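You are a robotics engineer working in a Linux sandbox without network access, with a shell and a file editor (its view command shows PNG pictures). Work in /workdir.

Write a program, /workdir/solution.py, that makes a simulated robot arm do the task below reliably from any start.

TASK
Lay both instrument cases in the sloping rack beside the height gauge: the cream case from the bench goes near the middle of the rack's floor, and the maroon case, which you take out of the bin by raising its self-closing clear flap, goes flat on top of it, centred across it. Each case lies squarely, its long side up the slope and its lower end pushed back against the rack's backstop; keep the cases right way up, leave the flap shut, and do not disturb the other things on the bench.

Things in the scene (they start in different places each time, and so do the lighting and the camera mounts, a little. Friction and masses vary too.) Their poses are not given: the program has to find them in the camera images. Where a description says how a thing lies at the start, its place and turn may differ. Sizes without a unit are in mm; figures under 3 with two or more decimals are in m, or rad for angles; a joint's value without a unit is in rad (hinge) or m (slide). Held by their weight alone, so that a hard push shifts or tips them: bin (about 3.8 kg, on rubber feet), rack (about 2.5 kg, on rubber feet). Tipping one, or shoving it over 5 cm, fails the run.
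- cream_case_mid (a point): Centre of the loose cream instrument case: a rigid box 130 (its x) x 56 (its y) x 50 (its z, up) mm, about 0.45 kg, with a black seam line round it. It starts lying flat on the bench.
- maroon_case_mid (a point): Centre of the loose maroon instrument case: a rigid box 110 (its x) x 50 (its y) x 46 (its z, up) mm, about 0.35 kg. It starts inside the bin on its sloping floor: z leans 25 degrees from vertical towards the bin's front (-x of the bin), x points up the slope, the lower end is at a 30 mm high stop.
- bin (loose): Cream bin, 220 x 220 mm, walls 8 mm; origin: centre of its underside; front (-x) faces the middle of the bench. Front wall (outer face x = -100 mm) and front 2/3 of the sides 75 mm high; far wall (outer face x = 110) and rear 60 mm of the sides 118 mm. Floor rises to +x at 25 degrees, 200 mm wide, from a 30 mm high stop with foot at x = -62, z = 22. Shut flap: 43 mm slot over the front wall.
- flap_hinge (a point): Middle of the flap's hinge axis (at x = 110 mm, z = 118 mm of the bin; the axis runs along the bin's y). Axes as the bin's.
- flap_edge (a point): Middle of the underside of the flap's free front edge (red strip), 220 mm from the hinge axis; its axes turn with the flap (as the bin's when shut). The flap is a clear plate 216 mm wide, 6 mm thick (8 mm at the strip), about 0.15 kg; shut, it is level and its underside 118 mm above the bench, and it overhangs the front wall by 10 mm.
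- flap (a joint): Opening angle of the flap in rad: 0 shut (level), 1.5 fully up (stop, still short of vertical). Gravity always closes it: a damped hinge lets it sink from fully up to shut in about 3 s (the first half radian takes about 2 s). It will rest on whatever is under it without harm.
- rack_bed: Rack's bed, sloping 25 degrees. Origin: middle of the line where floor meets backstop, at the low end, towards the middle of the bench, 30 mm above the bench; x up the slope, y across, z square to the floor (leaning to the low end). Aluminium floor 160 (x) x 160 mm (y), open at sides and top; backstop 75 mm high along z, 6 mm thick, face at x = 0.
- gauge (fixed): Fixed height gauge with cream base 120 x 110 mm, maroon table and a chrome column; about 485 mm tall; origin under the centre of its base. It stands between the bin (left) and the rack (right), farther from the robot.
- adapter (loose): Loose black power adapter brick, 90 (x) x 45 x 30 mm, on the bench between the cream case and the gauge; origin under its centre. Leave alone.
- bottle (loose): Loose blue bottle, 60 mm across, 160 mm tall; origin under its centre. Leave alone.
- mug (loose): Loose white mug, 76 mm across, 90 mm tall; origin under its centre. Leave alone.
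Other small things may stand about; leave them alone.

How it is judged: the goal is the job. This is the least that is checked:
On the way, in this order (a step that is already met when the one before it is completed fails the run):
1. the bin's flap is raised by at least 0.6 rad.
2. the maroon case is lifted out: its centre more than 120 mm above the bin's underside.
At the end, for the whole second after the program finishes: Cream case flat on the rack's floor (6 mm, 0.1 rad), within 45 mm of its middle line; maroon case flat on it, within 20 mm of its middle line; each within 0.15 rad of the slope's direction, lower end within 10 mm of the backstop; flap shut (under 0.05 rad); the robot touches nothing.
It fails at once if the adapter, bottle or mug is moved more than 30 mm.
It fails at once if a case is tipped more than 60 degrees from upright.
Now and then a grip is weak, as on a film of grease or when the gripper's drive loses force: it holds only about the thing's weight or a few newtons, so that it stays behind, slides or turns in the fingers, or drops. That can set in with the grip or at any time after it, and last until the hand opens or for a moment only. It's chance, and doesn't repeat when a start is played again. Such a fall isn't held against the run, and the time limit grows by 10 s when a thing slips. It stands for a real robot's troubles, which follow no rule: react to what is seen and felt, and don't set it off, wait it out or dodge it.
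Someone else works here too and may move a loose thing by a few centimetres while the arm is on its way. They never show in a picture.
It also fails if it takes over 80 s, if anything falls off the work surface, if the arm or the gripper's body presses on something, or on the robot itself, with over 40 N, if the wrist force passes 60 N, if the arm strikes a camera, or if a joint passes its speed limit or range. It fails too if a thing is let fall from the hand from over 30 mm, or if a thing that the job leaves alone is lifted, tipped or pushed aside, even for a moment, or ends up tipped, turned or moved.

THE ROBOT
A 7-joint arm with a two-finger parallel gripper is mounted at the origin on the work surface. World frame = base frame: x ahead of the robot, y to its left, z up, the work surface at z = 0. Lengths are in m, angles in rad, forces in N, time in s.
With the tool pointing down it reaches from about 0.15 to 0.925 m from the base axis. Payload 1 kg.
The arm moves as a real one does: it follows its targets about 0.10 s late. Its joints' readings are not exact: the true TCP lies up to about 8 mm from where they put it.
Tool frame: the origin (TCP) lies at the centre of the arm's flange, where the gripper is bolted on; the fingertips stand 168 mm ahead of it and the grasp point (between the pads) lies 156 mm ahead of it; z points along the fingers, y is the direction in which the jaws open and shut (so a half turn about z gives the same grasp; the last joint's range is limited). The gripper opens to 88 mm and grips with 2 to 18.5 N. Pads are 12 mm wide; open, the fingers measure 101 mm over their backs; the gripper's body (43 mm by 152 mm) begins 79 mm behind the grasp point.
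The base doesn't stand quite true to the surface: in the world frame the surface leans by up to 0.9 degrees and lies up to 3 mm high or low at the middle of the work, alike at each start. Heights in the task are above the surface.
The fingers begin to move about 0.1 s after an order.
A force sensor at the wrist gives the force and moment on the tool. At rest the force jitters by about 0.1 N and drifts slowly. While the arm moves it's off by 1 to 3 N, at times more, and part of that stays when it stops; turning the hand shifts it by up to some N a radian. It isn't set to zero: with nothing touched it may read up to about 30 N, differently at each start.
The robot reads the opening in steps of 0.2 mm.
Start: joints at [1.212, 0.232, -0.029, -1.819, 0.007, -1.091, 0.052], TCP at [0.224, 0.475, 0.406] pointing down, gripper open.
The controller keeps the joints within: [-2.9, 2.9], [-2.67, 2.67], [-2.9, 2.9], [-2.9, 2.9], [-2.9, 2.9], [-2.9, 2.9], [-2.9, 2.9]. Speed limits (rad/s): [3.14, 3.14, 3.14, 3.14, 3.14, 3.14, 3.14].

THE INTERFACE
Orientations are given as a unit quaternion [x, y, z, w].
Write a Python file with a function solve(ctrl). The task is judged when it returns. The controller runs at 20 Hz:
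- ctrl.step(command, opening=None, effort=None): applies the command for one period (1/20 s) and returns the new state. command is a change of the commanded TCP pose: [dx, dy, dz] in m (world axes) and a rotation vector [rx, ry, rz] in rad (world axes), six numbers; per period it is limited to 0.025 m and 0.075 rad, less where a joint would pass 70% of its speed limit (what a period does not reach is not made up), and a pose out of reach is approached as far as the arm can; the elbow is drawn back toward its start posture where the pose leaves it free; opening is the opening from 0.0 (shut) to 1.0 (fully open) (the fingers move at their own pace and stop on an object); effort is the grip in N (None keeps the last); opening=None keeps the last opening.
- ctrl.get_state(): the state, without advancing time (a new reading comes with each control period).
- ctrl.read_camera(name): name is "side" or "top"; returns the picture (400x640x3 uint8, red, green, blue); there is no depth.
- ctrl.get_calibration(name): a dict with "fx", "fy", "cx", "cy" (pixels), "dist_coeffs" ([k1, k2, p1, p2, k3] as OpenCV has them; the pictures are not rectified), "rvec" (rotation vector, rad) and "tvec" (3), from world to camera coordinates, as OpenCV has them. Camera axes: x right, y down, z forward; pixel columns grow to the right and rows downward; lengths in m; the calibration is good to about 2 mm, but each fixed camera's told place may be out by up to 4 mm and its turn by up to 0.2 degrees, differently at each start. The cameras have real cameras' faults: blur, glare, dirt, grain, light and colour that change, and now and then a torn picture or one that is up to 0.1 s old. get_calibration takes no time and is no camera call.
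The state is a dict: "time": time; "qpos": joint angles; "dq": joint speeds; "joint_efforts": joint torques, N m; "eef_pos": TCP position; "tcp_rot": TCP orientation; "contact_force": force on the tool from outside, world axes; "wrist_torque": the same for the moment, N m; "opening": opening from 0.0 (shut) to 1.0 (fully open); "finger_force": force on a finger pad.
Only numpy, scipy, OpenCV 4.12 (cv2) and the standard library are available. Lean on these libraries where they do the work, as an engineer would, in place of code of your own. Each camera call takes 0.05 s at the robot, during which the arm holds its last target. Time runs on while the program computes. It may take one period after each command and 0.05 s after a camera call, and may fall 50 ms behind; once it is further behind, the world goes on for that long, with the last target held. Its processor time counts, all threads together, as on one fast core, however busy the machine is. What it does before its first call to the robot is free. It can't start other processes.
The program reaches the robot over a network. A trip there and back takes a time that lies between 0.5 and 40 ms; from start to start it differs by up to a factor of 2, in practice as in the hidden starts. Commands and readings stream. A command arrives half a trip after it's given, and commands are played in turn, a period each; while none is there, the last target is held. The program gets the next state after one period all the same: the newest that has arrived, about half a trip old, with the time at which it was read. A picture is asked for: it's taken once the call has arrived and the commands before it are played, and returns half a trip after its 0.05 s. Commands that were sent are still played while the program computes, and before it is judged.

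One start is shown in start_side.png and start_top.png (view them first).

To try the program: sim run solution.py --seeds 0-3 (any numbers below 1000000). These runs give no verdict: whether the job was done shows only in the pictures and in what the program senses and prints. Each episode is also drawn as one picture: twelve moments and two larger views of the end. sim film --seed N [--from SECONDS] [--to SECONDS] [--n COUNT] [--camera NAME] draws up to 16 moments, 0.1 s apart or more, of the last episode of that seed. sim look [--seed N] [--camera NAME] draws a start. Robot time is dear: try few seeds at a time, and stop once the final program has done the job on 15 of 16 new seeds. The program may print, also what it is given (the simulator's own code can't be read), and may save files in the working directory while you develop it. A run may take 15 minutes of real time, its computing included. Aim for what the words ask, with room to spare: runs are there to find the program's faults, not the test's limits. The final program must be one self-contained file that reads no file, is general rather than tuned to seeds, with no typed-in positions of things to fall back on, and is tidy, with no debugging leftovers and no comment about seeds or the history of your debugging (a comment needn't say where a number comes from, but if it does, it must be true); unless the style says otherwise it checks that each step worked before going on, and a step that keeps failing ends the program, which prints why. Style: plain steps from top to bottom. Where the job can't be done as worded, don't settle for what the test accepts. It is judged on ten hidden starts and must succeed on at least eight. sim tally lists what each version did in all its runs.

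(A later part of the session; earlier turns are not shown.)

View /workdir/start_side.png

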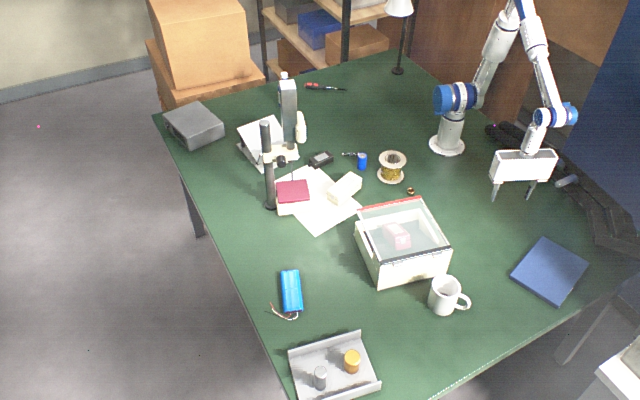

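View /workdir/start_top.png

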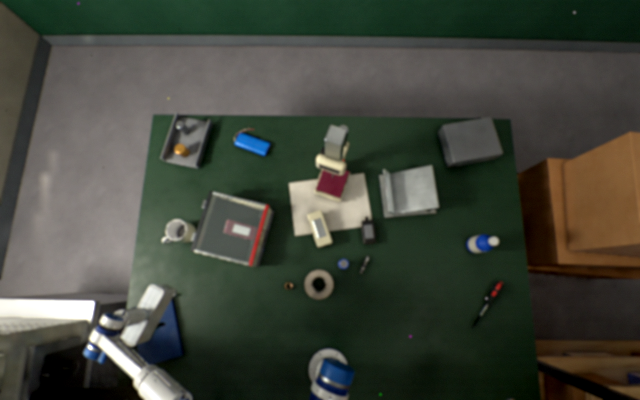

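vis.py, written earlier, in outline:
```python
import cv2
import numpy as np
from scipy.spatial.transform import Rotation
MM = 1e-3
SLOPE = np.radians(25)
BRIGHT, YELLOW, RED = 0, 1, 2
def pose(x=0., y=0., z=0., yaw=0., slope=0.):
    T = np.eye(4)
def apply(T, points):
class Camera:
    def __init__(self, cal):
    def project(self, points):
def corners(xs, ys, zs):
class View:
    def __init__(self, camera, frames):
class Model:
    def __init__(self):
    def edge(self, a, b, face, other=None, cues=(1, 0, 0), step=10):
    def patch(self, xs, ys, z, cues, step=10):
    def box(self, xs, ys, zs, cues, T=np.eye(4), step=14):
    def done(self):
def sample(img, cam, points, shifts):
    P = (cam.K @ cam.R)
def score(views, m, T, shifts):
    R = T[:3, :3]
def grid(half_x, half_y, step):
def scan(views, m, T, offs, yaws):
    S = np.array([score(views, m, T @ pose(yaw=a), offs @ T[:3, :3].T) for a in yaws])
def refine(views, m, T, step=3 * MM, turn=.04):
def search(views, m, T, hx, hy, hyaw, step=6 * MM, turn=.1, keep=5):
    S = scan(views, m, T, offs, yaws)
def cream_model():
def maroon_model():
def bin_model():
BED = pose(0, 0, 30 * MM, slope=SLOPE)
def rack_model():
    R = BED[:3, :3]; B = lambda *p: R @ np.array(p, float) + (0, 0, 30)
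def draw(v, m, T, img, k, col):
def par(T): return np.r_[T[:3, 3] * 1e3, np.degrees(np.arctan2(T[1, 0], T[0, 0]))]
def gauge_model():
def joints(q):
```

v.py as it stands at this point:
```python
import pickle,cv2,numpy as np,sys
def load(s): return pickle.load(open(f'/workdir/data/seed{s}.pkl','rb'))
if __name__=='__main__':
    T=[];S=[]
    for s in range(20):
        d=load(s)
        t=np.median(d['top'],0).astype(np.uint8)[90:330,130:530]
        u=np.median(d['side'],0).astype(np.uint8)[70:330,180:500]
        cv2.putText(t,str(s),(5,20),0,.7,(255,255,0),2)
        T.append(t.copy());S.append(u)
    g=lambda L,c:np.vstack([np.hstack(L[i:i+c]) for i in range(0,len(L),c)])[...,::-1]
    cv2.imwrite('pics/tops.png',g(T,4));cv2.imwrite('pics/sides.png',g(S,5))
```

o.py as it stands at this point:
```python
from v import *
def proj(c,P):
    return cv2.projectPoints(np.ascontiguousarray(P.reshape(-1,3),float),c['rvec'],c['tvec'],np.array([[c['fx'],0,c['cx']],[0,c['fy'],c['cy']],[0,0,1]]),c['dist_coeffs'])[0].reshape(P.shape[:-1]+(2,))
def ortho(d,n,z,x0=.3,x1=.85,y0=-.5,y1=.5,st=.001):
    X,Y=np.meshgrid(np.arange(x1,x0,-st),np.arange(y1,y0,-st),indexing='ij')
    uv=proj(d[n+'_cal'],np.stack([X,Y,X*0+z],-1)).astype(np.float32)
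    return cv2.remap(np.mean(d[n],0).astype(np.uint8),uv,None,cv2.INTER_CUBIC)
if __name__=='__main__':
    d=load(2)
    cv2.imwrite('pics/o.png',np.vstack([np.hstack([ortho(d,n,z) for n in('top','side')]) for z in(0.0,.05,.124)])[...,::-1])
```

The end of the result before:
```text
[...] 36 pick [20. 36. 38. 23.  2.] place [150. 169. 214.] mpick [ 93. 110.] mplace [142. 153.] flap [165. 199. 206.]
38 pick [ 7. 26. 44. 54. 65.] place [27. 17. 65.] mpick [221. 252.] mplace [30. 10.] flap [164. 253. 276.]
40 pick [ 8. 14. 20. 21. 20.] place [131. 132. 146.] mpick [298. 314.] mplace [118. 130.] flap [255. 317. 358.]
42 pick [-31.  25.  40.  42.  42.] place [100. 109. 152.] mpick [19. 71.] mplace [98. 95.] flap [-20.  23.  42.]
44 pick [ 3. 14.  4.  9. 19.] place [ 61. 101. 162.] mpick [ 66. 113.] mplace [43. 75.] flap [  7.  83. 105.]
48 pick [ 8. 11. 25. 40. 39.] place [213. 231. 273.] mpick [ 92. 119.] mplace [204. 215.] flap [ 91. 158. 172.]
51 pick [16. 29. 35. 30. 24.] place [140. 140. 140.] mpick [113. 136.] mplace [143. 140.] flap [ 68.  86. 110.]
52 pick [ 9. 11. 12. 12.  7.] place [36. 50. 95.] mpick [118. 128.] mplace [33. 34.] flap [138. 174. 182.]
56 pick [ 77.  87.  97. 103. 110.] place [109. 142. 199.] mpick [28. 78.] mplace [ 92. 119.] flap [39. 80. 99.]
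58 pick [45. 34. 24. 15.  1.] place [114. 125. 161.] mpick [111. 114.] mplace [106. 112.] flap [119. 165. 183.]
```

```bash
cd /workdir; cat > t9.py <<'E'
from vis import *
from v import load
from o import proj
import pickle
res=pickle.load(open('res.pkl','rb'))
D={s:load(s) for s in res}
A,Z=np.meshgrid(np.arange(-120,120,1.),np.arange(520,0,-1.))
out=[]
for n,ax,c in(('top',0,-45),('top',0,-30),('side',1,0),('side',1,45),('side',0,-35)):
    acc=[]
    for s,r in res.items():
        G=r['g'].copy();G[2,3]=0
        P=np.stack([A*0+c,A,Z],-1) if ax==0 else np.stack([A,A*0+c,Z],-1)
        acc.append(cv2.remap(np.mean(D[s][n],0).astype(np.float32),proj(D[s][n+'_cal'],apply(G,P*MM)).astype(np.float32),None,cv2.INTER_LINEAR))
    a=np.mean(acc,0).astype(np.uint8)
    for z in range(20,520,50): a[z,:(20 if z%100==20 else 8)]=(255,255,0)
    for x in range(20,240,50): a[:(20 if x==120 else 8),x]=(255,255,0)
    out.append(a)
cv2.imwrite('pics/g.png',cv2.resize(np.hstack(out),None,fx=1.6,fy=1.6)[...,::-1])
E
python3 t9.py
```

View /workdir/pics/g.png

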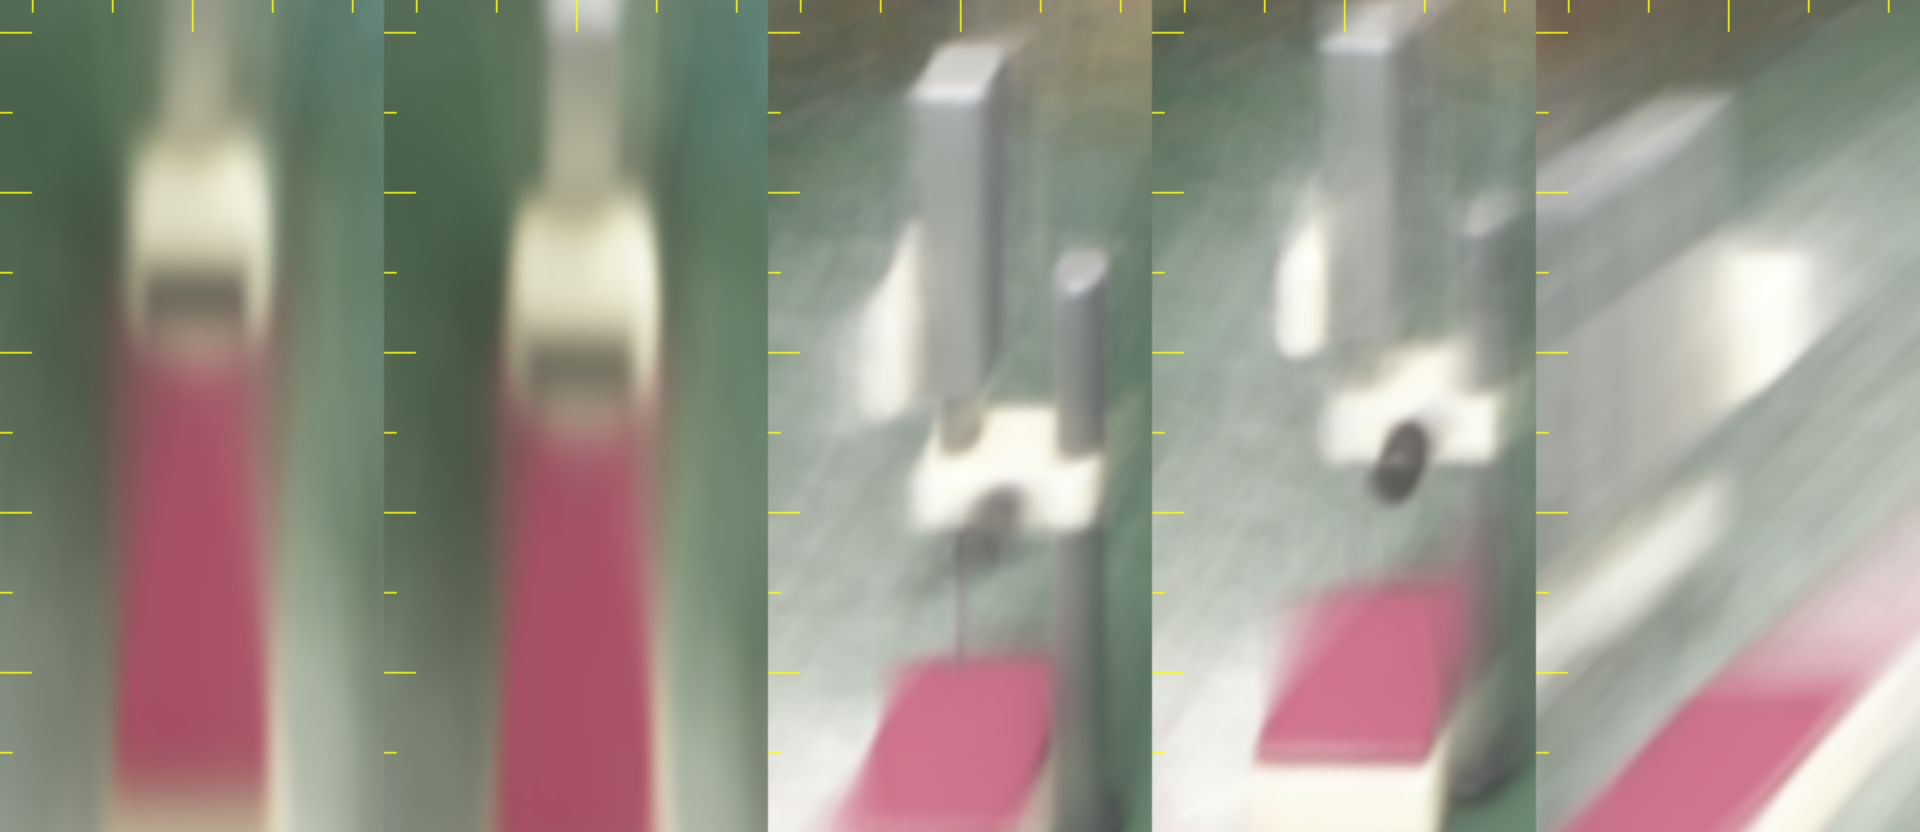

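```bash
cd /workdir; cat > solution.py <<'E'
"""Lay the cream case in the sloping rack, then the maroon case from the bin on top of it.

Things are found by matching edge models against both cameras. Each case is set down and
pushed to the backstop by feel, and the result is checked in the pictures.

Frames are 4x4 matrices. A hand pose is [x, y, z, yaw, tilt] of the grasp point, with the jaws
level; its frame has z up towards the wrist. Models are written in mm, the rest in m and rad.
"""
import copy
from collections import deque

import cv2
import numpy as np
from scipy.interpolate import PchipInterpolator
from scipy.spatial.transform import Rotation

MM = 1e-3
PERIOD = 0.05
SLOPE = np.radians(25)       # of the bin's floor and of the rack's bed
GRASP_DEPTH = 156 * MM       # flange to grasp point
TIP_DEPTH = 12 * MM          # grasp point to fingertips
FULL_OPENING = 88 * MM
GRIP_FORCE = 18.5
TRAVEL_HEIGHT = 0.19         # of the grasp point: a held case clears the rack and the clutter
TRIES = 4


class Setback(Exception):
    """A step did not work and may be tried again."""


class Failure(Exception):
    """The job cannot go on."""


# ------------------------------------------------------------------ geometry

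def frame(x=0.0, y=0.0, z=0.0, yaw=0.0, tilt=0.0):
    """Frame turned by yaw about the vertical, with its x axis then raised by tilt."""
    T = np.eye(4)
    T[:3, :3] = Rotation.from_euler("ZY", [yaw, -tilt]).as_matrix()
    T[:3, 3] = x, y, z
    return T


def pose_of(T):
    """The [x, y, z, yaw, tilt] nearest to a frame."""
    return np.r_[T[:3, 3], np.arctan2(-T[0, 1], T[1, 1]), np.arcsin(T[2, 0])]


def apply(T, points):
    return np.asarray(points) @ T[:3, :3].T + T[:3, 3]


def relative(base, T):
    return np.linalg.inv(base) @ T


def wrap(angle, period=2 * np.pi):
    return (angle + period / 2) % period - period / 2


def moved(pose, shift):
    return np.r_[pose[:3] + shift, pose[3:]]


def corners(xs, ys, zs):
    return np.array([(x, y, z) for x in xs for y in ys for z in zs]) * MM


def box_distance(points, T, *limits):
    """Signed distance of points from a box whose x, y and z limits are in mm of frame T."""
    limits = np.array(limits) * MM
    excess = np.abs(apply(np.linalg.inv(T), points) - limits.mean(1)) - np.ptp(limits, axis=1) / 2
    return np.linalg.norm(np.maximum(excess, 0), axis=1) + np.minimum(excess.max(1), 0)


BED = frame(z=30 * MM, tilt=SLOPE)                     # in the rack's frame, which is on the bench
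BIN_FLOOR = frame(-62 * MM, 0, 22 * MM, tilt=SLOPE)    # in the bin's frame, from the stop's foot
HINGE = frame(110 * MM, 0, 118 * MM)                   # in the bin's frame
HAND_BODY = (-21.5, 21.5), (-76, 76), (79, 149)        # in the hand's frame
FLANGE = frame(z=GRASP_DEPTH) @ np.diag([1.0, -1, -1, 1])


# ------------------------------------------------------------------ edge models

class Model:
    """Points along a thing's edges. An edge counts where it is an outline: `face` is turned to
    the camera and `other` is not. `cues` weigh how much brighter, yellower and redder the thing
    is than what lies beyond the edge. `pale` points must not look as dark as the bench."""

    def __init__(self):
        self.rows = np.empty((0, 15))
        self.pale = np.empty((0, 3))

    def edge(self, a, b, face, other=None, cues=(1, 0, 0)):
        """Seen from outside, the face lies to the left of a -> b."""
        a, b, face = np.array(a, float), np.array(b, float), np.array(face, float)
        length = np.linalg.norm(b - a)
        count = max(3, round(length / 12))
        rest = np.r_[(b - a) / length, face, -face if other is None else other,
                     np.array(cues) * length / count / 100]
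        rows = [np.r_[(a + (i + 0.5) / count * (b - a)) * MM, rest] for i in range(count)]
        self.rows = np.vstack([self.rows, rows])

    def patch(self, half_x, half_y, z, cues):
        ring = [(sx * half_x, sy * half_y, z) for sx, sy in ((-1, -1), (1, -1), (1, 1), (-1, 1))]
        for i in range(4):
            self.edge(ring[i - 1], ring[i], (0, 0, 1), cues=cues)

    def box(self, xs, ys, zs, cues):
        limits = np.array([xs, ys, zs], float)
        middle, half = limits.mean(1), np.ptp(limits, axis=1) / 2
        normals = np.vstack([np.eye(3), -np.eye(3)])
        for face in normals:
            for other in normals:
                if face @ other == 0:
                    centre, along = middle + (face + other) * half, np.cross(face, other) * half
                    self.edge(centre - along, centre + along, face, other, cues)


def hand_model():
    model = Model()
    model.box(*HAND_BODY, (1, 0, 0))
    return model


def strip_model():
    """The flap's red strip, in the hinge's frame."""
    model = Model()
    model.box((-220, -204), (-108, 108), (0, 8), (0, 0, 1))
    return model


def bin_model():
    model = Model()
    model.box((-110, -94), (-108, 108), (118, 126), (0, 0, 1))
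    model.edge((110, -110, 0), (110, 110, 0), (1, 0, 0))
    model.edge((110, 110, 0), (110, 110, 118), (1, 0, 0), (0, 1, 0))
    model.edge((110, -110, 118), (110, -110, 0), (1, 0, 0), (0, -1, 0))
    model.edge((110, 110, 0), (-100, 110, 0), (0, 1, 0))
    model.edge((-100, -110, 0), (110, -110, 0), (0, -1, 0))
    model.edge((95, 109, 124), (-94, 109, 124), (0, 0, 1), (0, 1, 0), (0.5, 0, 0))
    model.edge((-94, -109, 124), (95, -109, 124), (0, 0, 1), (0, -1, 0), (0.5, 0, 0))
    return model


def rack_model():
    def bed(x, y, z):
        return apply(BED, np.array([x, y, z]) * MM) / MM

    model, up = Model(), BED[:3, 2]
    model.edge(bed(30, -80, 0), bed(160, -80, 0), up)
    model.edge(bed(160, -80, 0), bed(160, 80, 0), up)
    model.edge(bed(160, 80, 0), bed(30, 80, 0), up)
    model.edge(bed(-3, -80, 0), bed(-3, -80, 75), (-1, 0, 0))
    model.edge(bed(-6, 80, 75), bed(-6, -80, 75), up, cues=(0.5, 0, 0))
    model.edge((60, 85, 4), (-41, 85, 4), (0, 0, 1))        # base plate
    model.edge((-41, 85, 4), (-41, -85, 4), (0, 0, 1))
    model.edge((-41, -85, 4), (-5, -85, 4), (0, 0, 1))
    model.pale = apply(BED, corners((70, 110, 145), (-68, -50, 50, 68), (0,)))
    return model


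def gauge_model():
    """The gauge's maroon table."""
    model = Model()
    model.patch(52, 48, 58, (0, 0, 1))
    return model


class Case:
    """A case's size and looks, and the frame of its centre as last seen."""

    def __init__(self, name, size, outline_cues, label, label_cues):
        self.name = name
        self.length, self.width, self.height = np.array(size) * MM
        self.limits = [(-s / 2, s / 2) for s in size]
        self.model = Model()
        self.model.box(*self.limits, outline_cues)
        self.model.patch(label[0] / 2, label[1] / 2, size[2] / 2, label_cues)
        self.frame = None


HAND, STRIP, BIN, RACK, GAUGE = hand_model(), strip_model(), bin_model(), rack_model(), gauge_model()


# ------------------------------------------------------------------ pictures and matching

class Camera:
    """A pinhole camera for the undistorted part of the picture that shows the work."""

    def __init__(self, name, calibration):
        c = calibration
        K = np.array([[c["fx"], 0, c["cx"]], [0, c["fy"], c["cy"]], [0, 0, 1]])
        R = cv2.Rodrigues(np.asarray(c["rvec"], float))[0]
        self.name, self.focal = name, c["fx"]
        self.centre = -R.T @ np.asarray(c["tvec"], float)
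        self.matrix = K @ R
        work = self.project(corners((150, 850), (-550, 550), (0, 350)))
        low, high = (np.clip(p, 0, (640, 400)).astype(int) for p in (work.min(0), work.max(0)))
        cropped = K.copy()
        cropped[:2, 2] -= low
        self.matrix = cropped @ R
        self.maps = cv2.initUndistortRectifyMap(K, np.asarray(c["dist_coeffs"], float), None,
                                                cropped, tuple(high - low), cv2.CV_32FC1)

    def project(self, points):
        h = (points - self.centre) @ self.matrix.T
        return h[:, :2] / h[:, 2:]

    def scale(self, point):
        """Pixels per metre at a point."""
        return self.focal / np.linalg.norm(point - self.centre)

    def sample(self, image, points, shifts):
        """The image's values at the points, one row for each shift of them."""
        a = ((points - self.centre) @ self.matrix.T).astype(np.float32)
        b = (shifts @ self.matrix.T).astype(np.float32)
        u, v, w = (b[:, i:i + 1] + a[:, i] for i in range(3))
        return cv2.remap(image, u / w, v / w, cv2.INTER_LINEAR)


class View:
    """Averaged pictures as gradient images, scaled so that any clear edge peaks near 1."""

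    def __init__(self, camera, pictures):
        self.camera = camera
        rgb = np.mean([cv2.remap(p, *camera.maps, cv2.INTER_LINEAR) for p in pictures], 0,
                      dtype=np.float32)
        r, g, b = cv2.split(cv2.GaussianBlur(rgb, (0, 0), 0.6))
        grey = (r + g + b) / 3
        bench = float(np.median(grey[::4, ::4]))
        bright = grey / (bench + 50) - 0.35 * np.log(275 - grey)    # stretches the highlights
        yellow = (r + g - 2 * b) / (grey + 25)
        red = 2 * (r - g) / (grey + 25)
        self.gradients = []
        for channel, noise in ((bright, 0.02), (yellow, 0.015), (red, 0.03)):
            dx, dy = (cv2.Scharr(channel, -1, *order, scale=1 / 32) for order in ((1, 0), (0, 1)))
            peak = cv2.dilate(cv2.magnitude(dx, dy), np.ones((3, 3)))
            peak = cv2.GaussianBlur(peak, (0, 0), 0.7) + noise
            self.gradients.append(cv2.merge([dx / peak, dy / peak]))
        self.dark = np.clip(1.6 - 4 * (grey - bench) / min(256 - bench, 2.5 * bench), 0, 1)

    def without(self, shapes):
        """A copy that gives no evidence behind the shapes, each the hull of (points, radius)."""
        seen = np.ones(self.dark.shape, np.float32)
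        for points, radius in shapes:
            hull = cv2.convexHull(np.round(self.camera.project(points)).astype(np.int32))
            cv2.fillConvexPoly(seen, hull, 0)
            cv2.polylines(seen, [hull], True, 0, int(2 * radius * self.camera.scale(points[-1])) + 3)
        view = copy.copy(self)
        both = cv2.merge([seen, seen])
        view.gradients = [gradient * both for gradient in self.gradients]
        view.dark = self.dark * seen
        return view


def hide(views, shapes):
    return [view.without(shapes) for view in views]


def score(views, model, T, shifts=np.zeros((1, 3))):
    """Evidence for the model at frame T plus each shift; 100 mm of clear edge gives about 0.7."""
    total = np.zeros(len(shifts))
    R, origin = T[:3, :3], T[:3, 3]
    point, along, face, other, cues = np.split(model.rows, 5, axis=1)
    for view in views:
        camera = view.camera
        eye = (camera.centre - origin) @ R - point
        shown = ((face * eye).sum(1) > 0) & ((other * eye).sum(1) <= 0)
        points = apply(T, point[shown])
        tangent = camera.project(points + MM * along[shown] @ R.T) - camera.project(points)
        length = np.linalg.norm(tangent, axis=1, keepdims=True) + 1e-9
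        weights = cues[shown] * np.minimum(1, length / (MM * camera.scale(origin)))
        for gradient, weight in zip(view.gradients, weights.T):
            used = weight != 0
            if used.any():
                tx, ty = ((tangent / length)[used].T * np.sign(weight[used])).astype(np.float32)
                gx, gy = cv2.split(camera.sample(gradient, points[used], shifts))
                match = np.maximum(gx * ty - gy * tx - 1.5 * np.abs(gx * tx + gy * ty), 0)
                total += np.einsum("ij,j", match, np.abs(weight[used]).astype(np.float32))
        if len(model.pale):
            dark = camera.sample(view.dark, apply(T, model.pale), shifts)
            total -= 0.5 * np.abs(weights).sum() * dark.mean(1)
    return total


def steps(reach, step):
    count = int(reach / step + 1e-6)
    return step * np.arange(-count, count + 1)


def grid(reach_x, reach_y, reach_z, step):
    axes = [steps(reach, step) for reach in (reach_x, reach_y, reach_z)]
    return np.stack(np.meshgrid(*axes), -1).reshape(-1, 3)


def scan(views, model, T, offsets, yaws):
    shifts = offsets @ T[:3, :3].T
    return np.array([score(views, model, T @ frame(yaw=yaw), shifts) for yaw in yaws])


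def refine(views, model, T, step=3 * MM, turn=0.04):
    """Best (score, frame) near T, sliding and turning in T's own plane."""
    for _ in range(3):
        offsets, yaws = grid(2 * step, 2 * step, 0, step), turn * np.arange(-2, 3)
        scores = scan(views, model, T, offsets, yaws)
        i, j = np.unravel_index(scores.argmax(), scores.shape)
        T = T @ frame(*offsets[j], yaws[i])
        step, turn = step / 2.5, turn / 2.5
    return scores.max(), T


def search(views, model, T, reach_x, reach_y, reach_yaw, turn=0.1, free=None):
    """Best (score, frame) in a window of T's plane; `free` tells which places are possible."""
    offsets, yaws = grid(reach_x, reach_y, 0, 6 * MM), steps(reach_yaw, turn)
    if free is not None:
        offsets = offsets[free(apply(T, offsets))]
    scores = scan(views, model, T, offsets, yaws)
    found = []
    for _ in range(4):
        i, j = np.unravel_index(scores.argmax(), scores.shape)
        found.append(refine(views, model, T @ frame(*offsets[j], yaws[i]), turn=turn / 2.5))
        near = np.linalg.norm(offsets - offsets[j], axis=1) < 15 * MM
        scores[np.ix_(np.abs(yaws - yaws[i]) < 0.3, near)] = -np.inf
    return max(found, key=lambda match: match[0])


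def follow(views, model, T):
    """Where a thing last seen at T is now, and whether it has clearly moved."""
    stayed = refine(views, model, T, step=1.5 * MM, turn=0.01)[0]
    best, found = search(views, model, T, 54 * MM, 54 * MM, 0.48, turn=0.08)
    if best > stayed + 0.3:
        return found, True
    return T, False


# ------------------------------------------------------------------ the arm

class Arm:
    """Smooth, force-guarded moves. Poses are where the cameras see the hand, which is `offset`
    away from where the joint readings put it."""

    LINKS = ((0, 0, 0), (0, 0, 0.2298), (0, 0.0644, 0.5207), (0, 0, 0), (0, -0.0603, 0.4585), (0, 0, 0))
    AXES = np.array([(0, 0, 1), (0, 1, 0), (0, 0, 1), (0, -1, 0), (0, 0, 1), (0, -1, 0)])

    def __init__(self, ctrl):
        self.ctrl = ctrl
        self.state = ctrl.get_state()
        self.offset = np.zeros(3)
        self.sent = self.measured()
        self.pose = pose_of(self.sent)
        self.forces = deque([self.state["contact_force"]], maxlen=4)
        self.jaw_target = FULL_OPENING
        self.held_width = None

    def measured(self):
        T = np.eye(4)
        T[:3, :3] = Rotation.from_quat(self.state["tcp_rot"]).as_matrix()
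        T[:3, 3] = self.state["eef_pos"] + self.offset
        return T @ np.linalg.inv(FLANGE)

    def gap(self):
        return self.state["opening"] * FULL_OPENING

    def correct(self, offset):
        """Take a new hand-eye offset; the arm must be at rest."""
        self.offset = offset
        self.sent = self.measured()
        self.pose = np.r_[self.sent[:3, 3], self.pose[3:]]

    def step(self, pose):
        target = frame(*pose)
        old, new = self.sent @ FLANGE, target @ FLANGE
        turn = Rotation.from_matrix(new[:3, :3] @ old[:3, :3].T).as_rotvec()
        self.state = self.ctrl.step(np.r_[new[:3, 3] - old[:3, 3], turn],
                                    opening=self.jaw_target / FULL_OPENING, effort=GRIP_FORCE)
        self.pose, self.sent = pose, target
        self.forces.append(self.state["contact_force"])
        if self.held_width is not None and self.gap() < self.held_width - 6 * MM:
            self.held_width = None
            raise Setback("the case slipped out of the fingers")

    def wait(self, seconds):
        for _ in range(round(seconds / PERIOD)):
            self.step(self.pose)

    def jaws(self, gap, wait=0.0):
        self.jaw_target, self.held_width = gap, None
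        self.wait(wait)

    def move(self, *waypoints, speed=0.3, limit=15.0):
        """Pass smoothly through the poses; stop if the force changes by more than the limit."""
        path, times = [self.pose], [0.0]
        for pose in waypoints:
            change = pose - path[-1]
            flange = (frame(*pose) - frame(*path[-1])) @ FLANGE[:, 3]
            travel = max(np.linalg.norm(change[:3]), np.linalg.norm(flange))
            duration = max(travel / speed, np.linalg.norm(change[3:]) / 1.0)
            if duration > 1e-3:
                path.append(pose)
                times.append(times[-1] + duration)
        if len(path) == 1:
            return
        curve = PchipInterpolator(times, path)
        ramp = np.hanning(9)
        cruise = np.ones(int(np.ceil(times[-1] / PERIOD)))
        progress = np.cumsum(np.convolve(cruise, ramp[1:-1]))
        rest = np.mean(self.forces, 0)
        for t in times[-1] * progress / progress[-1]:
            self.step(curve(t))
            if min(np.linalg.norm(f - rest) for f in list(self.forces)[-2:]) > limit:
                self.stop()
                raise Setback("the hand ran into something")

    def stop(self):
        """Drop the part of the motion that the lagging arm has not made yet."""
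        self.step(np.r_[self.measured()[:3, 3], self.pose[3:]])

    def touch(self, direction, distance, force, speed=0.02):
        """Creep in a direction until something pushes back with that force; tell if it did."""
        rest = np.mean(self.forces, 0)
        for _ in range(int(distance / speed / PERIOD)):
            self.step(moved(self.pose, direction * speed * PERIOD))
            if min((rest - f) @ direction for f in list(self.forces)[-2:]) > force:
                self.stop()
                return True
        return False

    def reachable(self, pose):
        """The same grasp, half turned if need be, that suits the last joint best."""
        options = []
        for yaw, tilt in (pose[3:], (pose[3] + np.pi, -pose[4])):
            yaw = heading(pose) + wrap(yaw - heading(pose))
            options.append(np.r_[pose[:3], yaw, tilt])
        return min(options, key=lambda p: abs(p[3] - self.pose[3]) + 10 * (not in_range(p)))

    def link_shapes(self):
        """Hulls round the arm's links, for hiding them in the pictures."""
        T, joints = np.eye(4), []
        for link, axis, angle in zip(self.LINKS, self.AXES, self.state["qpos"]):
            T = T @ frame(*link)
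            T[:3, :3] = T[:3, :3] @ Rotation.from_rotvec(axis * angle).as_matrix()
            joints.append(T)
        forearm = apply(joints[3], [(0, -0.06, 0), (0, -0.06, 0.28), (0, -0.06, 0.46)])
        wrist = apply(joints[5], [(0, 0.03, 0), (0, -0.035, 0), (0, -0.035, 0.11)])
        return [(forearm[:2], 0.045), (forearm[1:], 0.03), (wrist[:2], 0.036), (wrist[1:], 0.026)]

    def hand_shapes(self):
        T, half = self.measured(), self.gap() / 2 / MM + 4
        fingers = [(apply(T, corners((0,), (y,), (-12, 79))), 6 * MM) for y in (-half, half)]
        return fingers + [(apply(T, corners(*HAND_BODY)), 3 * MM)]


def heading(pose):
    return np.arctan2(pose[1], pose[0])


def in_range(pose):
    """Whether the last joint, at about heading less yaw, has room to spare."""
    return abs(heading(pose) - pose[3]) < 2.45


# ------------------------------------------------------------------ what is known of the scene

class Scene:
    def __init__(self, ctrl, arm):
        self.ctrl, self.arm = ctrl, arm
        self.cameras = [Camera(name, ctrl.get_calibration(name)) for name in ("top", "side")]
        self.cream = Case("cream", (130, 56, 50), (0.7, 0.5, 0), (70, 30), (-1, -0.7, 0))
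        self.cream.model.pale = corners((-55, -42, 42, 55), (-18, 0, 18), (25,))
        self.maroon = Case("maroon", (110, 50, 46), (0, 0, 1), (64, 30), (0.5, 0, -0.7))
        self.bin = self.rack = self.gauge = None

    def photograph(self, count):
        self.arm.wait(0.2)
        return [View(camera, [self.ctrl.read_camera(camera.name) for _ in range(count)])
                for camera in self.cameras]

    def look(self, count=3):
        """Take pictures, measure the hand-eye offset in them and hide the robot."""
        arm = self.arm
        views = self.photograph(count)
        arm.wait(PERIOD)
        views = hide(views, arm.link_shapes())
        hand, offset = arm.measured(), np.zeros(3)
        hand[:3, 3] -= arm.offset
        for reach, step in ((15 * MM, 3 * MM), (2 * MM, 1 * MM)):
            shifts = offset + grid(reach, reach, reach, step)
            scores = score(views, HAND, hand, shifts) - 20 * np.linalg.norm(shifts - arm.offset, axis=1)
            offset = shifts[scores.argmax()]
        seen_by_both = min(score([view], HAND, hand, offset[None])[0] for view in views) > 0.8
        arm.correct(offset if seen_by_both else arm.offset)
        return hide(views, arm.hand_shapes())

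    def survey(self):
        """Find everything, and bring the two cameras to agree on the bin."""
        views = hide(self.photograph(6), self.arm.link_shapes() + self.arm.hand_shapes())
        left, right = frame(0.52, 0.28, yaw=np.pi / 2), frame(0.52, -0.24, yaw=-np.pi / 2)
        self.bin = required("bin", search(views, BIN, left, 0.2, 0.2, 0.6, turn=0.06), 4.0)
        top, side = (refine([view], BIN, self.bin, 4 * MM, 0.005)[1][:3, 3] for view in views)
        self.cameras[0].centre += 0.4 * (side - top)
        self.cameras[1].centre += 0.6 * (top - side)
        self.bin = refine(views, BIN, self.bin, turn=0.01)[1]
        self.gauge = required("gauge", search(views, GAUGE, frame(0.7), 0.15, 0.22, 0.7), 1.5)
        self.rack = required("rack", search(views, RACK, right, 0.22, 0.22, 0.6, turn=0.06), 2.0)
        self.cream.frame = required("cream case", self.on_bench(views, self.cream, 0.17, 0.25), 1.5)
        self.maroon.frame = required("maroon case", self.in_bin(views, self.maroon, 0.4), 1.5)

    def on_bench(self, views, case, reach_x, reach_y):
        def free(points):
            distances = [box_distance(points, *box) for box in self.footprints()]
            return np.min(distances, 0) > 20 * MM

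        middle = frame(0.48, z=case.height / 2)
        return search(self.past_bin(views), case.model, middle, reach_x, reach_y, 1.6, free=free)

    def in_bin(self, views, case, reach_yaw):
        floor = self.bin @ BIN_FLOOR @ frame(70 * MM, 0, case.height / 2)
        return search(views, case.model, floor, 42 * MM, 78 * MM, reach_yaw)

    def in_rack(self, views, case, level, reach_yaw):
        floor = self.rack @ BED @ frame(80 * MM, 0, level + case.height / 2)
        return search(views, case.model, floor, 54 * MM, 72 * MM, reach_yaw)

    def past_bin(self, views):
        """The views without the bin's walls and strip; the slot between them can be seen through."""
        parts = [((-100, 110), (-110, 110), (0, 75)), ((-108, -96), (-108, 108), (119, 125)),
                 ((50, 110), (-110, 110), (0, 126))]
        return hide(views, [(apply(self.bin, corners(*part)), 0) for part in parts])

    def flap_angle(self, views):
        angles = np.arange(0, 1.56, 0.015)
        scores = [score(views, STRIP, self.bin @ HINGE @ frame(tilt=-a))[0] for a in angles]
        return angles[np.argmax(scores)]

    def footprints(self):
        return [(self.bin, (-100, 110), (-110, 110), (0, 126)),
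                (self.rack, (-41, 160), (-85, 85), (0, 30)),
                (self.gauge, (-60, 60), (-55, 55), (0, 58))]

    def gauge_boxes(self):
        return [(self.gauge, (-60, 60), (-55, 55), (0, 58)),         # base
                (self.gauge, (-25, 95), (-55, 55), (205, 255)),      # bracket and its knob
                (self.gauge, (-45, -15), (-47, 47), (285, 378)),     # dial
                (self.gauge, (-24, 95), (-24, 24), (0, 485))]        # probe and column

    def bench_boxes(self):
        return [(self.bin, (-110, 120), (-110, 110), (0, 126)),
                (self.rack @ BED, (-6, 0), (-80, 80), (0, 75))]

    def holds(self, case):
        """Whether the case lies in the bin."""
        return box_distance(case.frame[None, :3, 3], self.bin, (-100, 110), (-110, 110), (0, 118))[0] < 0


def required(name, match, least):
    if match[0] < least:
        raise Failure(f"cannot find the {name} in the pictures")
    return match[1]


# ------------------------------------------------------------------ planning

def clearance(T, boxes):
    """Least distance of the hand at frame T, and of the wrist that goes with it, from the boxes."""
    wrist = apply(T, (0, 0, 0.275))
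    forearm = wrist - np.r_[0.15 * wrist[:2], 0.74]     # from about where the elbow is
    forearm /= np.linalg.norm(forearm)
    motor = np.cross(T[:3, 2], forearm)
    motor /= np.linalg.norm(motor)
    body = corners(HAND_BODY[0], np.linspace(-76, 76, 9), (79, 115, 149))
    parts = [(apply(T, body), 0), (apply(T, corners((0,), (-43, 43), (-8, 20, 50))), 7 * MM),
             (apply(T, corners((0,), (0,), (180, 220))), 22 * MM),
             (wrist + np.outer((0.015, 0.06), motor), 36 * MM),
             (wrist + 0.035 * motor - np.outer((0.06, 0.12), forearm), 25 * MM)]
    points = np.vstack([p for p, _ in parts])
    radii = np.concatenate([np.full(len(p), radius) for p, radius in parts])
    return min((box_distance(points, *box) - radii).min() for box in boxes)


def seat(scene, case, across):
    """The frame of the case's centre when it lies in its place in the rack."""
    level = scene.cream.height if case is scene.maroon else 0
    return scene.rack @ BED @ frame(case.length / 2, across, level + case.height / 2)


def plan_grasp(scene, case, across):
    """Choose how the hand leans along the case, how high it grips and which end goes up the
    slope, so that it has room both here and at the rack.
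    Returns the hand's pose and the case's frame in the hand."""
    from_bin = scene.holds(case)
    boxes = scene.gauge_boxes() + ([] if from_bin else scene.bench_boxes())
    lying, target = frame(*pose_of(case.frame)), seat(scene, case, across)
    options = []
    for lean in np.radians([0, -12, 12, -25, 25]):
        if from_bin and pose_of(lying)[4] + lean < np.radians(20):
            continue    # a more upright wrist would be in the flap's way
        for height in (6 * MM, 14 * MM):
            hand = lying @ frame(z=height, tilt=lean)
            here = min(clearance(frame(z=z) @ hand, boxes) for z in (0, 0.05, 0.1))
            for end in (0, np.pi):
                held = relative(hand, lying @ frame(yaw=end))
                there = min(clearance(target @ frame(z=z) @ np.linalg.inv(held), scene.gauge_boxes())
                            for z in (0, 0.03, 0.06))
                for half_turn in (frame(), frame(yaw=np.pi)):
                    grip = relative(half_turn, held)
                    pick, place = unwound(hand @ half_turn), unwound(target @ np.linalg.inv(grip))
                    if in_range(pick) and in_range(place):
                        turning = abs(pick[3] - scene.arm.pose[3]) + abs(place[3] - pick[3])
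                        merit = (min(here, 20 * MM) + min(there, 30 * MM)) / MM
                        options.append((merit - 8 * abs(lean) - 400 * height - turning, pick, grip))
    return max(options, key=lambda option: option[0])[1:]


def unwound(T):
    """The pose of a hand frame, with its yaw within half a turn of the arm's heading."""
    pose = pose_of(T)
    pose[3] = heading(pose) + wrap(pose[3] - heading(pose))
    return pose


def travel(scene, goal, speed=0.3):
    """Go up, across on the robot's side of the gauge, and down to the goal."""
    start = scene.arm.pose
    near = scene.gauge[0, 3] - 0.2
    leave, arrive = start.copy(), goal.copy()
    for pose in (leave, arrive):
        pose[2] = max(pose[2], TRAVEL_HEIGHT)
    route = [leave, arrive]
    if abs(goal[1] - start[1]) > 0.05 and max(start[0], goal[0]) > near:
        route[1:1] = [np.r_[min(pose[0], near), pose[1:]] for pose in (leave, arrive)]
    scene.arm.move(*route, goal, speed=speed)


def stand_back(scene):
    """Take the hand to the side of the bench, where it hides nothing, and look."""
    arm = scene.arm
    side = np.sign(arm.pose[1] + 0.05)
    travel(scene, arm.reachable(np.array([0.22, 0.3 * side, 0.25, arm.pose[3], 0])))
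    return scene.look(5)


# ------------------------------------------------------------------ the steps

def relocate(scene, case):
    """Stand back and find the bin, the rack and the case, wherever that has got to."""
    views = stand_back(scene)
    scene.bin = follow(views, BIN, scene.bin)[0]
    scene.rack = follow(views, RACK, scene.rack)[0]
    matches = [scene.on_bench(views, case, 0.27, 0.42), scene.in_rack(views, case, 0, 1.6)]
    if case is scene.maroon:
        matches += [scene.in_bin(views, case, 1.6), scene.in_rack(views, case, scene.cream.height, 1.6)]
    case.frame = required(f"{case.name} case", max(matches, key=lambda match: match[0]), 1.5)


def close_on(arm, case):
    arm.jaws(0, wait=0.6)
    if abs(arm.gap() - case.width) > 4 * MM:
        raise Setback(f"the jaws closed to {arm.gap() / MM:.0f} mm, not on the {case.name} case")
    arm.held_width = arm.gap()


def pick_up(scene, case, across):
    """Pick up a case that lies in the open; returns its frame in the hand."""
    arm = scene.arm
    arm.jaws(case.width + 24 * MM)
    for _ in range(TRIES):
        pick, grip = plan_grasp(scene, case, across)
        up = case.frame[:3, 2]
        travel(scene, moved(pick, 70 * MM * up))
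        if not follow(scene.past_bin(scene.look()), case.model, case.frame)[1]:
            break
        views = scene.past_bin(stand_back(scene))
        case.frame, has_moved = follow(views, case.model, case.frame)
        if not has_moved:
            travel(scene, moved(pick, 70 * MM * up))
            break
        print(f"the {case.name} case has been moved")
    else:
        raise Setback(f"the {case.name} case does not stay put")
    arm.move(moved(pick, 45 * MM * up), speed=0.15)
    arm.move(pick, speed=0.05, limit=5)
    close_on(arm, case)
    arm.move(moved(pick, 60 * MM * up), speed=0.12)
    return grip


def on_flap(scene, angle, across, yaw, tilt):
    """Hand pose with the fingertips under the flap, at that angle round its hinge."""
    x, z = -195 * MM * np.cos(angle), 195 * MM * np.sin(angle)
    return unwound(scene.bin @ HINGE @ frame(x, across, z, yaw, tilt) @ frame(z=TIP_DEPTH))


def take_from_bin(scene, case, across):
    """Raise the flap, take the case before the flap has sunk, and leave sideways."""
    arm = scene.arm
    side = -np.sign(scene.bin[:2, 1] @ scene.bin[:2, 3])    # the bin's side that faces the robot
    slant = np.array([50 * MM * side, -0.7 * side, np.radians(60)])

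    def under_flap(angle, across, yaw, tilt, turned):
        return on_flap(scene, angle, across, yaw + turned, tilt * np.cos(turned))

    # The shut fingers enter the slot aslant from the robot's side, away from the gauge.
    arm.jaws(0)
    for _ in range(TRIES):
        pick, grip = plan_grasp(scene, case, across)
        turned = 0 if frame(*pick)[:3, 0] @ scene.bin[:3, 0] > 0 else np.pi
        inside = under_flap(-0.11, *slant, turned)
        outside = moved(inside, scene.bin[:3, :3] @ (-0.055, 0.03 * side, 0.004))
        travel(scene, outside)
        views = scene.look()
        scene.bin, has_moved = follow(views, BIN, scene.bin)
        case.frame = required(f"{case.name} case", scene.in_bin(views, case, 0.6), 1.0)
        if not has_moved:
            break
        print("the bin has been moved")
    else:
        raise Setback("the bin does not stay put")
    arm.move(outside, inside, speed=0.07, limit=6)

    # Sweep the flap up, meanwhile bringing the hand into line with the case.
    lying = pose_of(relative(scene.bin, case.frame))
    in_line = np.array([lying[1], 0, pick[4] * np.cos(turned)])
    arc = [under_flap(1.33 * u, *(slant + u * (in_line - slant)), turned) for u in np.linspace(0.1, 1, 8)]
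    arm.move(*arc, speed=0.25, limit=10)
    arm.jaws(case.width + 30 * MM)
    angle = scene.flap_angle(scene.photograph(1))
    if angle < 1.1:
        raise Setback("the flap did not come up")
    case.frame = follow(scene.look(2), case.model, case.frame)[0]
    pick, grip = plan_grasp(scene, case, across)
    arm.move(under_flap(1.33 + np.clip(1.45 - angle, 0, 0.15), *in_line, turned), speed=0.15, limit=6)

    # Dive; the flap then comes to rest on the hand.
    up = case.frame[:3, 2]
    arm.move(moved(pick, 55 * MM * up), speed=0.36)
    arm.move(pick, speed=0.07, limit=7)
    close_on(arm, case)
    lifted = moved(pick, 95 * MM * up + 4 * MM * scene.bin[:3, 0])
    arm.move(lifted, speed=0.12)
    arm.move(moved(lifted, scene.bin[:3, 1] * (0.2 * side - lying[1])), speed=0.2)
    return grip


def lay_in_rack(scene, case, grip, across):
    """Feel for the floor, slide down to the backstop, press the case flat and let go."""
    arm = scene.arm

    def hand_at(x, z):
        return unwound(seat(scene, case, across) @ frame(x, 0, z) @ np.linalg.inv(grip))

    travel(scene, hand_at(18 * MM, 55 * MM), speed=0.25)
    held = (apply(arm.measured() @ grip, corners(*case.limits)), 3 * MM)
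    scene.rack, has_moved = follow(hide(scene.look(), [held]), RACK, scene.rack)
    if has_moved:
        print("the rack has been moved")
    slope, up = (scene.rack @ BED)[:3, 0], (scene.rack @ BED)[:3, 2]
    arm.move(hand_at(18 * MM, 55 * MM), speed=0.1)
    arm.move(hand_at(18 * MM, 14 * MM), speed=0.06, limit=8)
    arm.wait(0.2)
    if not arm.touch(-up, 32 * MM, 6):
        raise Setback("found no floor under the case")
    arm.move(moved(arm.pose, 3 * MM * up))
    arm.wait(0.2)
    if not arm.touch(-slope, 45 * MM, 4):
        raise Setback("found no backstop")
    arm.move(moved(arm.pose, 1 * MM * slope))
    if not arm.touch(-up, 12 * MM, 6):
        raise Setback("found no floor under the case")
    arm.jaws(case.width + 24 * MM, wait=0.5)
    arm.move(moved(arm.pose, 65 * MM * up), speed=0.15)


def check_seated(scene, case, across):
    views = stand_back(scene)
    scene.rack = follow(views, RACK, scene.rack)[0]
    level = scene.cream.height if case is scene.maroon else 0
    strength, case.frame = scene.in_rack(views, case, level, 0.5)
    x, y, _, yaw, _ = pose_of(relative(seat(scene, case, across), case.frame))
    print(f"{case.name} case: {x / MM:.0f} mm from the backstop, {y / MM:.0f} mm across, turned {yaw:.2f} rad")
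    if strength < 1.0 or x > 7 * MM or abs(y) > 12 * MM or abs(yaw) > 0.1:
        raise Setback(f"the {case.name} case is not seated")
    return views


def shelve(scene, case, across):
    """Bring one case to its place, trying again after a setback; returns the last views."""
    arm, grip = scene.arm, None
    for _ in range(TRIES):
        try:
            if arm.held_width is None:
                grip = (take_from_bin if scene.holds(case) else pick_up)(scene, case, across)
            lay_in_rack(scene, case, grip, across)
            return check_seated(scene, case, across)
        except Setback as why:
            print(f"{arm.state['time']:.1f} s: {why}")
            if arm.held_width is None:
                arm.jaws(FULL_OPENING, wait=0.3)
                arm.move(moved(arm.pose, 60 * MM * arm.sent[:3, 2]), speed=0.15, limit=30)
                relocate(scene, case)
    raise Failure(f"could not lay the {case.name} case in {TRIES} tries")


def solve(ctrl):
    cv2.setNumThreads(1)
    scene = Scene(ctrl, Arm(ctrl))
    try:
        scene.survey()
        shelve(scene, scene.cream, 0.0)
        across = relative(scene.rack, scene.cream.frame)[1, 3]
        views = shelve(scene, scene.maroon, across)
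        if scene.flap_angle(views) > 0.05:
            raise Failure("the flap has not shut")
        print("done")
    except (Failure, Setback) as why:
        print(f"stopped: {why}")
E
cat > tp.py <<'E'
import importlib,solution as S,numpy as np,cv2,pickle,time,sys
from v import load
np.set_printoptions(precision=1,suppress=True,linewidth=190)
cv2.setNumThreads(1)
class Fake:
    def __init__(s,d): s.d=d;s.i=0
    def get_state(s): return s.d['state']
    def step(s,*a,**k): return s.d['state']
    def get_calibration(s,n): return s.d[n+'_cal']
    def read_camera(s,n): s.i+=1;return s.d[n][s.i%len(s.d[n])]
def par(T): p=S.pose_of(T);return np.r_[p[:2]*1e3,np.degrees(p[3])]
def draw(cam,im,m,T,k,col):
    p,_,f,o,_=np.split(m.rows,5,axis=1);eye=(cam.centre-T[:3,3])@T[:3,:3]-p
    vis=((f*eye).sum(1)>0)&((o*eye).sum(1)<=0)
    for u in cam.project(S.apply(T,p[vis])): cv2.circle(im,tuple(np.round(((u+.5)*k-.5)*4).astype(int)),4,col,-1,cv2.LINE_AA,2)
def crop(cam,pic,items,k=3,size=(190,160),at=None):
    im=cv2.resize(cv2.remap(pic,*cam.maps,cv2.INTER_LINEAR),None,fx=k,fy=k,interpolation=cv2.INTER_CUBIC)
    for m,T in items: draw(cam,im,m,T,k,(255,0,0))
    return cv2.getRectSubPix(im,size,tuple(map(float,cam.project((items[0][1][:3,3] if at is None else at)[None])[0]*k)))
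if __name__=='__main__':
    old=pickle.load(open('res.pkl','rb'));res={};tiles=[]
    req=S.required;log=[]
    S.required=lambda n,m,l:(log.append(m[0]),m[1])[1]
    for s in range(60):
        d=load(s);c=Fake(d);log.clear();t=time.process_time();sc=S.Scene(c,S.Arm(c));sc.survey();t=time.process_time()-t
        res[s]=dict(b=sc.bin,r=sc.rack,c=sc.cream.frame,m=sc.maroon.frame,g=sc.gauge)
        print(s,np.array(log),'%.2f'%t,*[par(res[s][k])-par(old[s][k]) for k in 'brcmg'])
        tiles.append(np.hstack([crop(cam,np.mean(d[cam.name],0).astype(np.uint8),[(sc.cream.model,sc.cream.frame)],size=(160,150)) for cam in sc.cameras]));cv2.putText(tiles[-1],str(s),(2,14),0,.5,(0,0,255),2)
    pickle.dump(res,open('res2.pkl','wb'))
    cv2.imwrite('pics/c.png',np.vstack([np.hstack(tiles[i:i+6]) for i in range(0,60,6)])[...,::-1])
E
OMP_NUM_THREADS=1 OPENBLAS_NUM_THREADS=1 python3 tp.py
```

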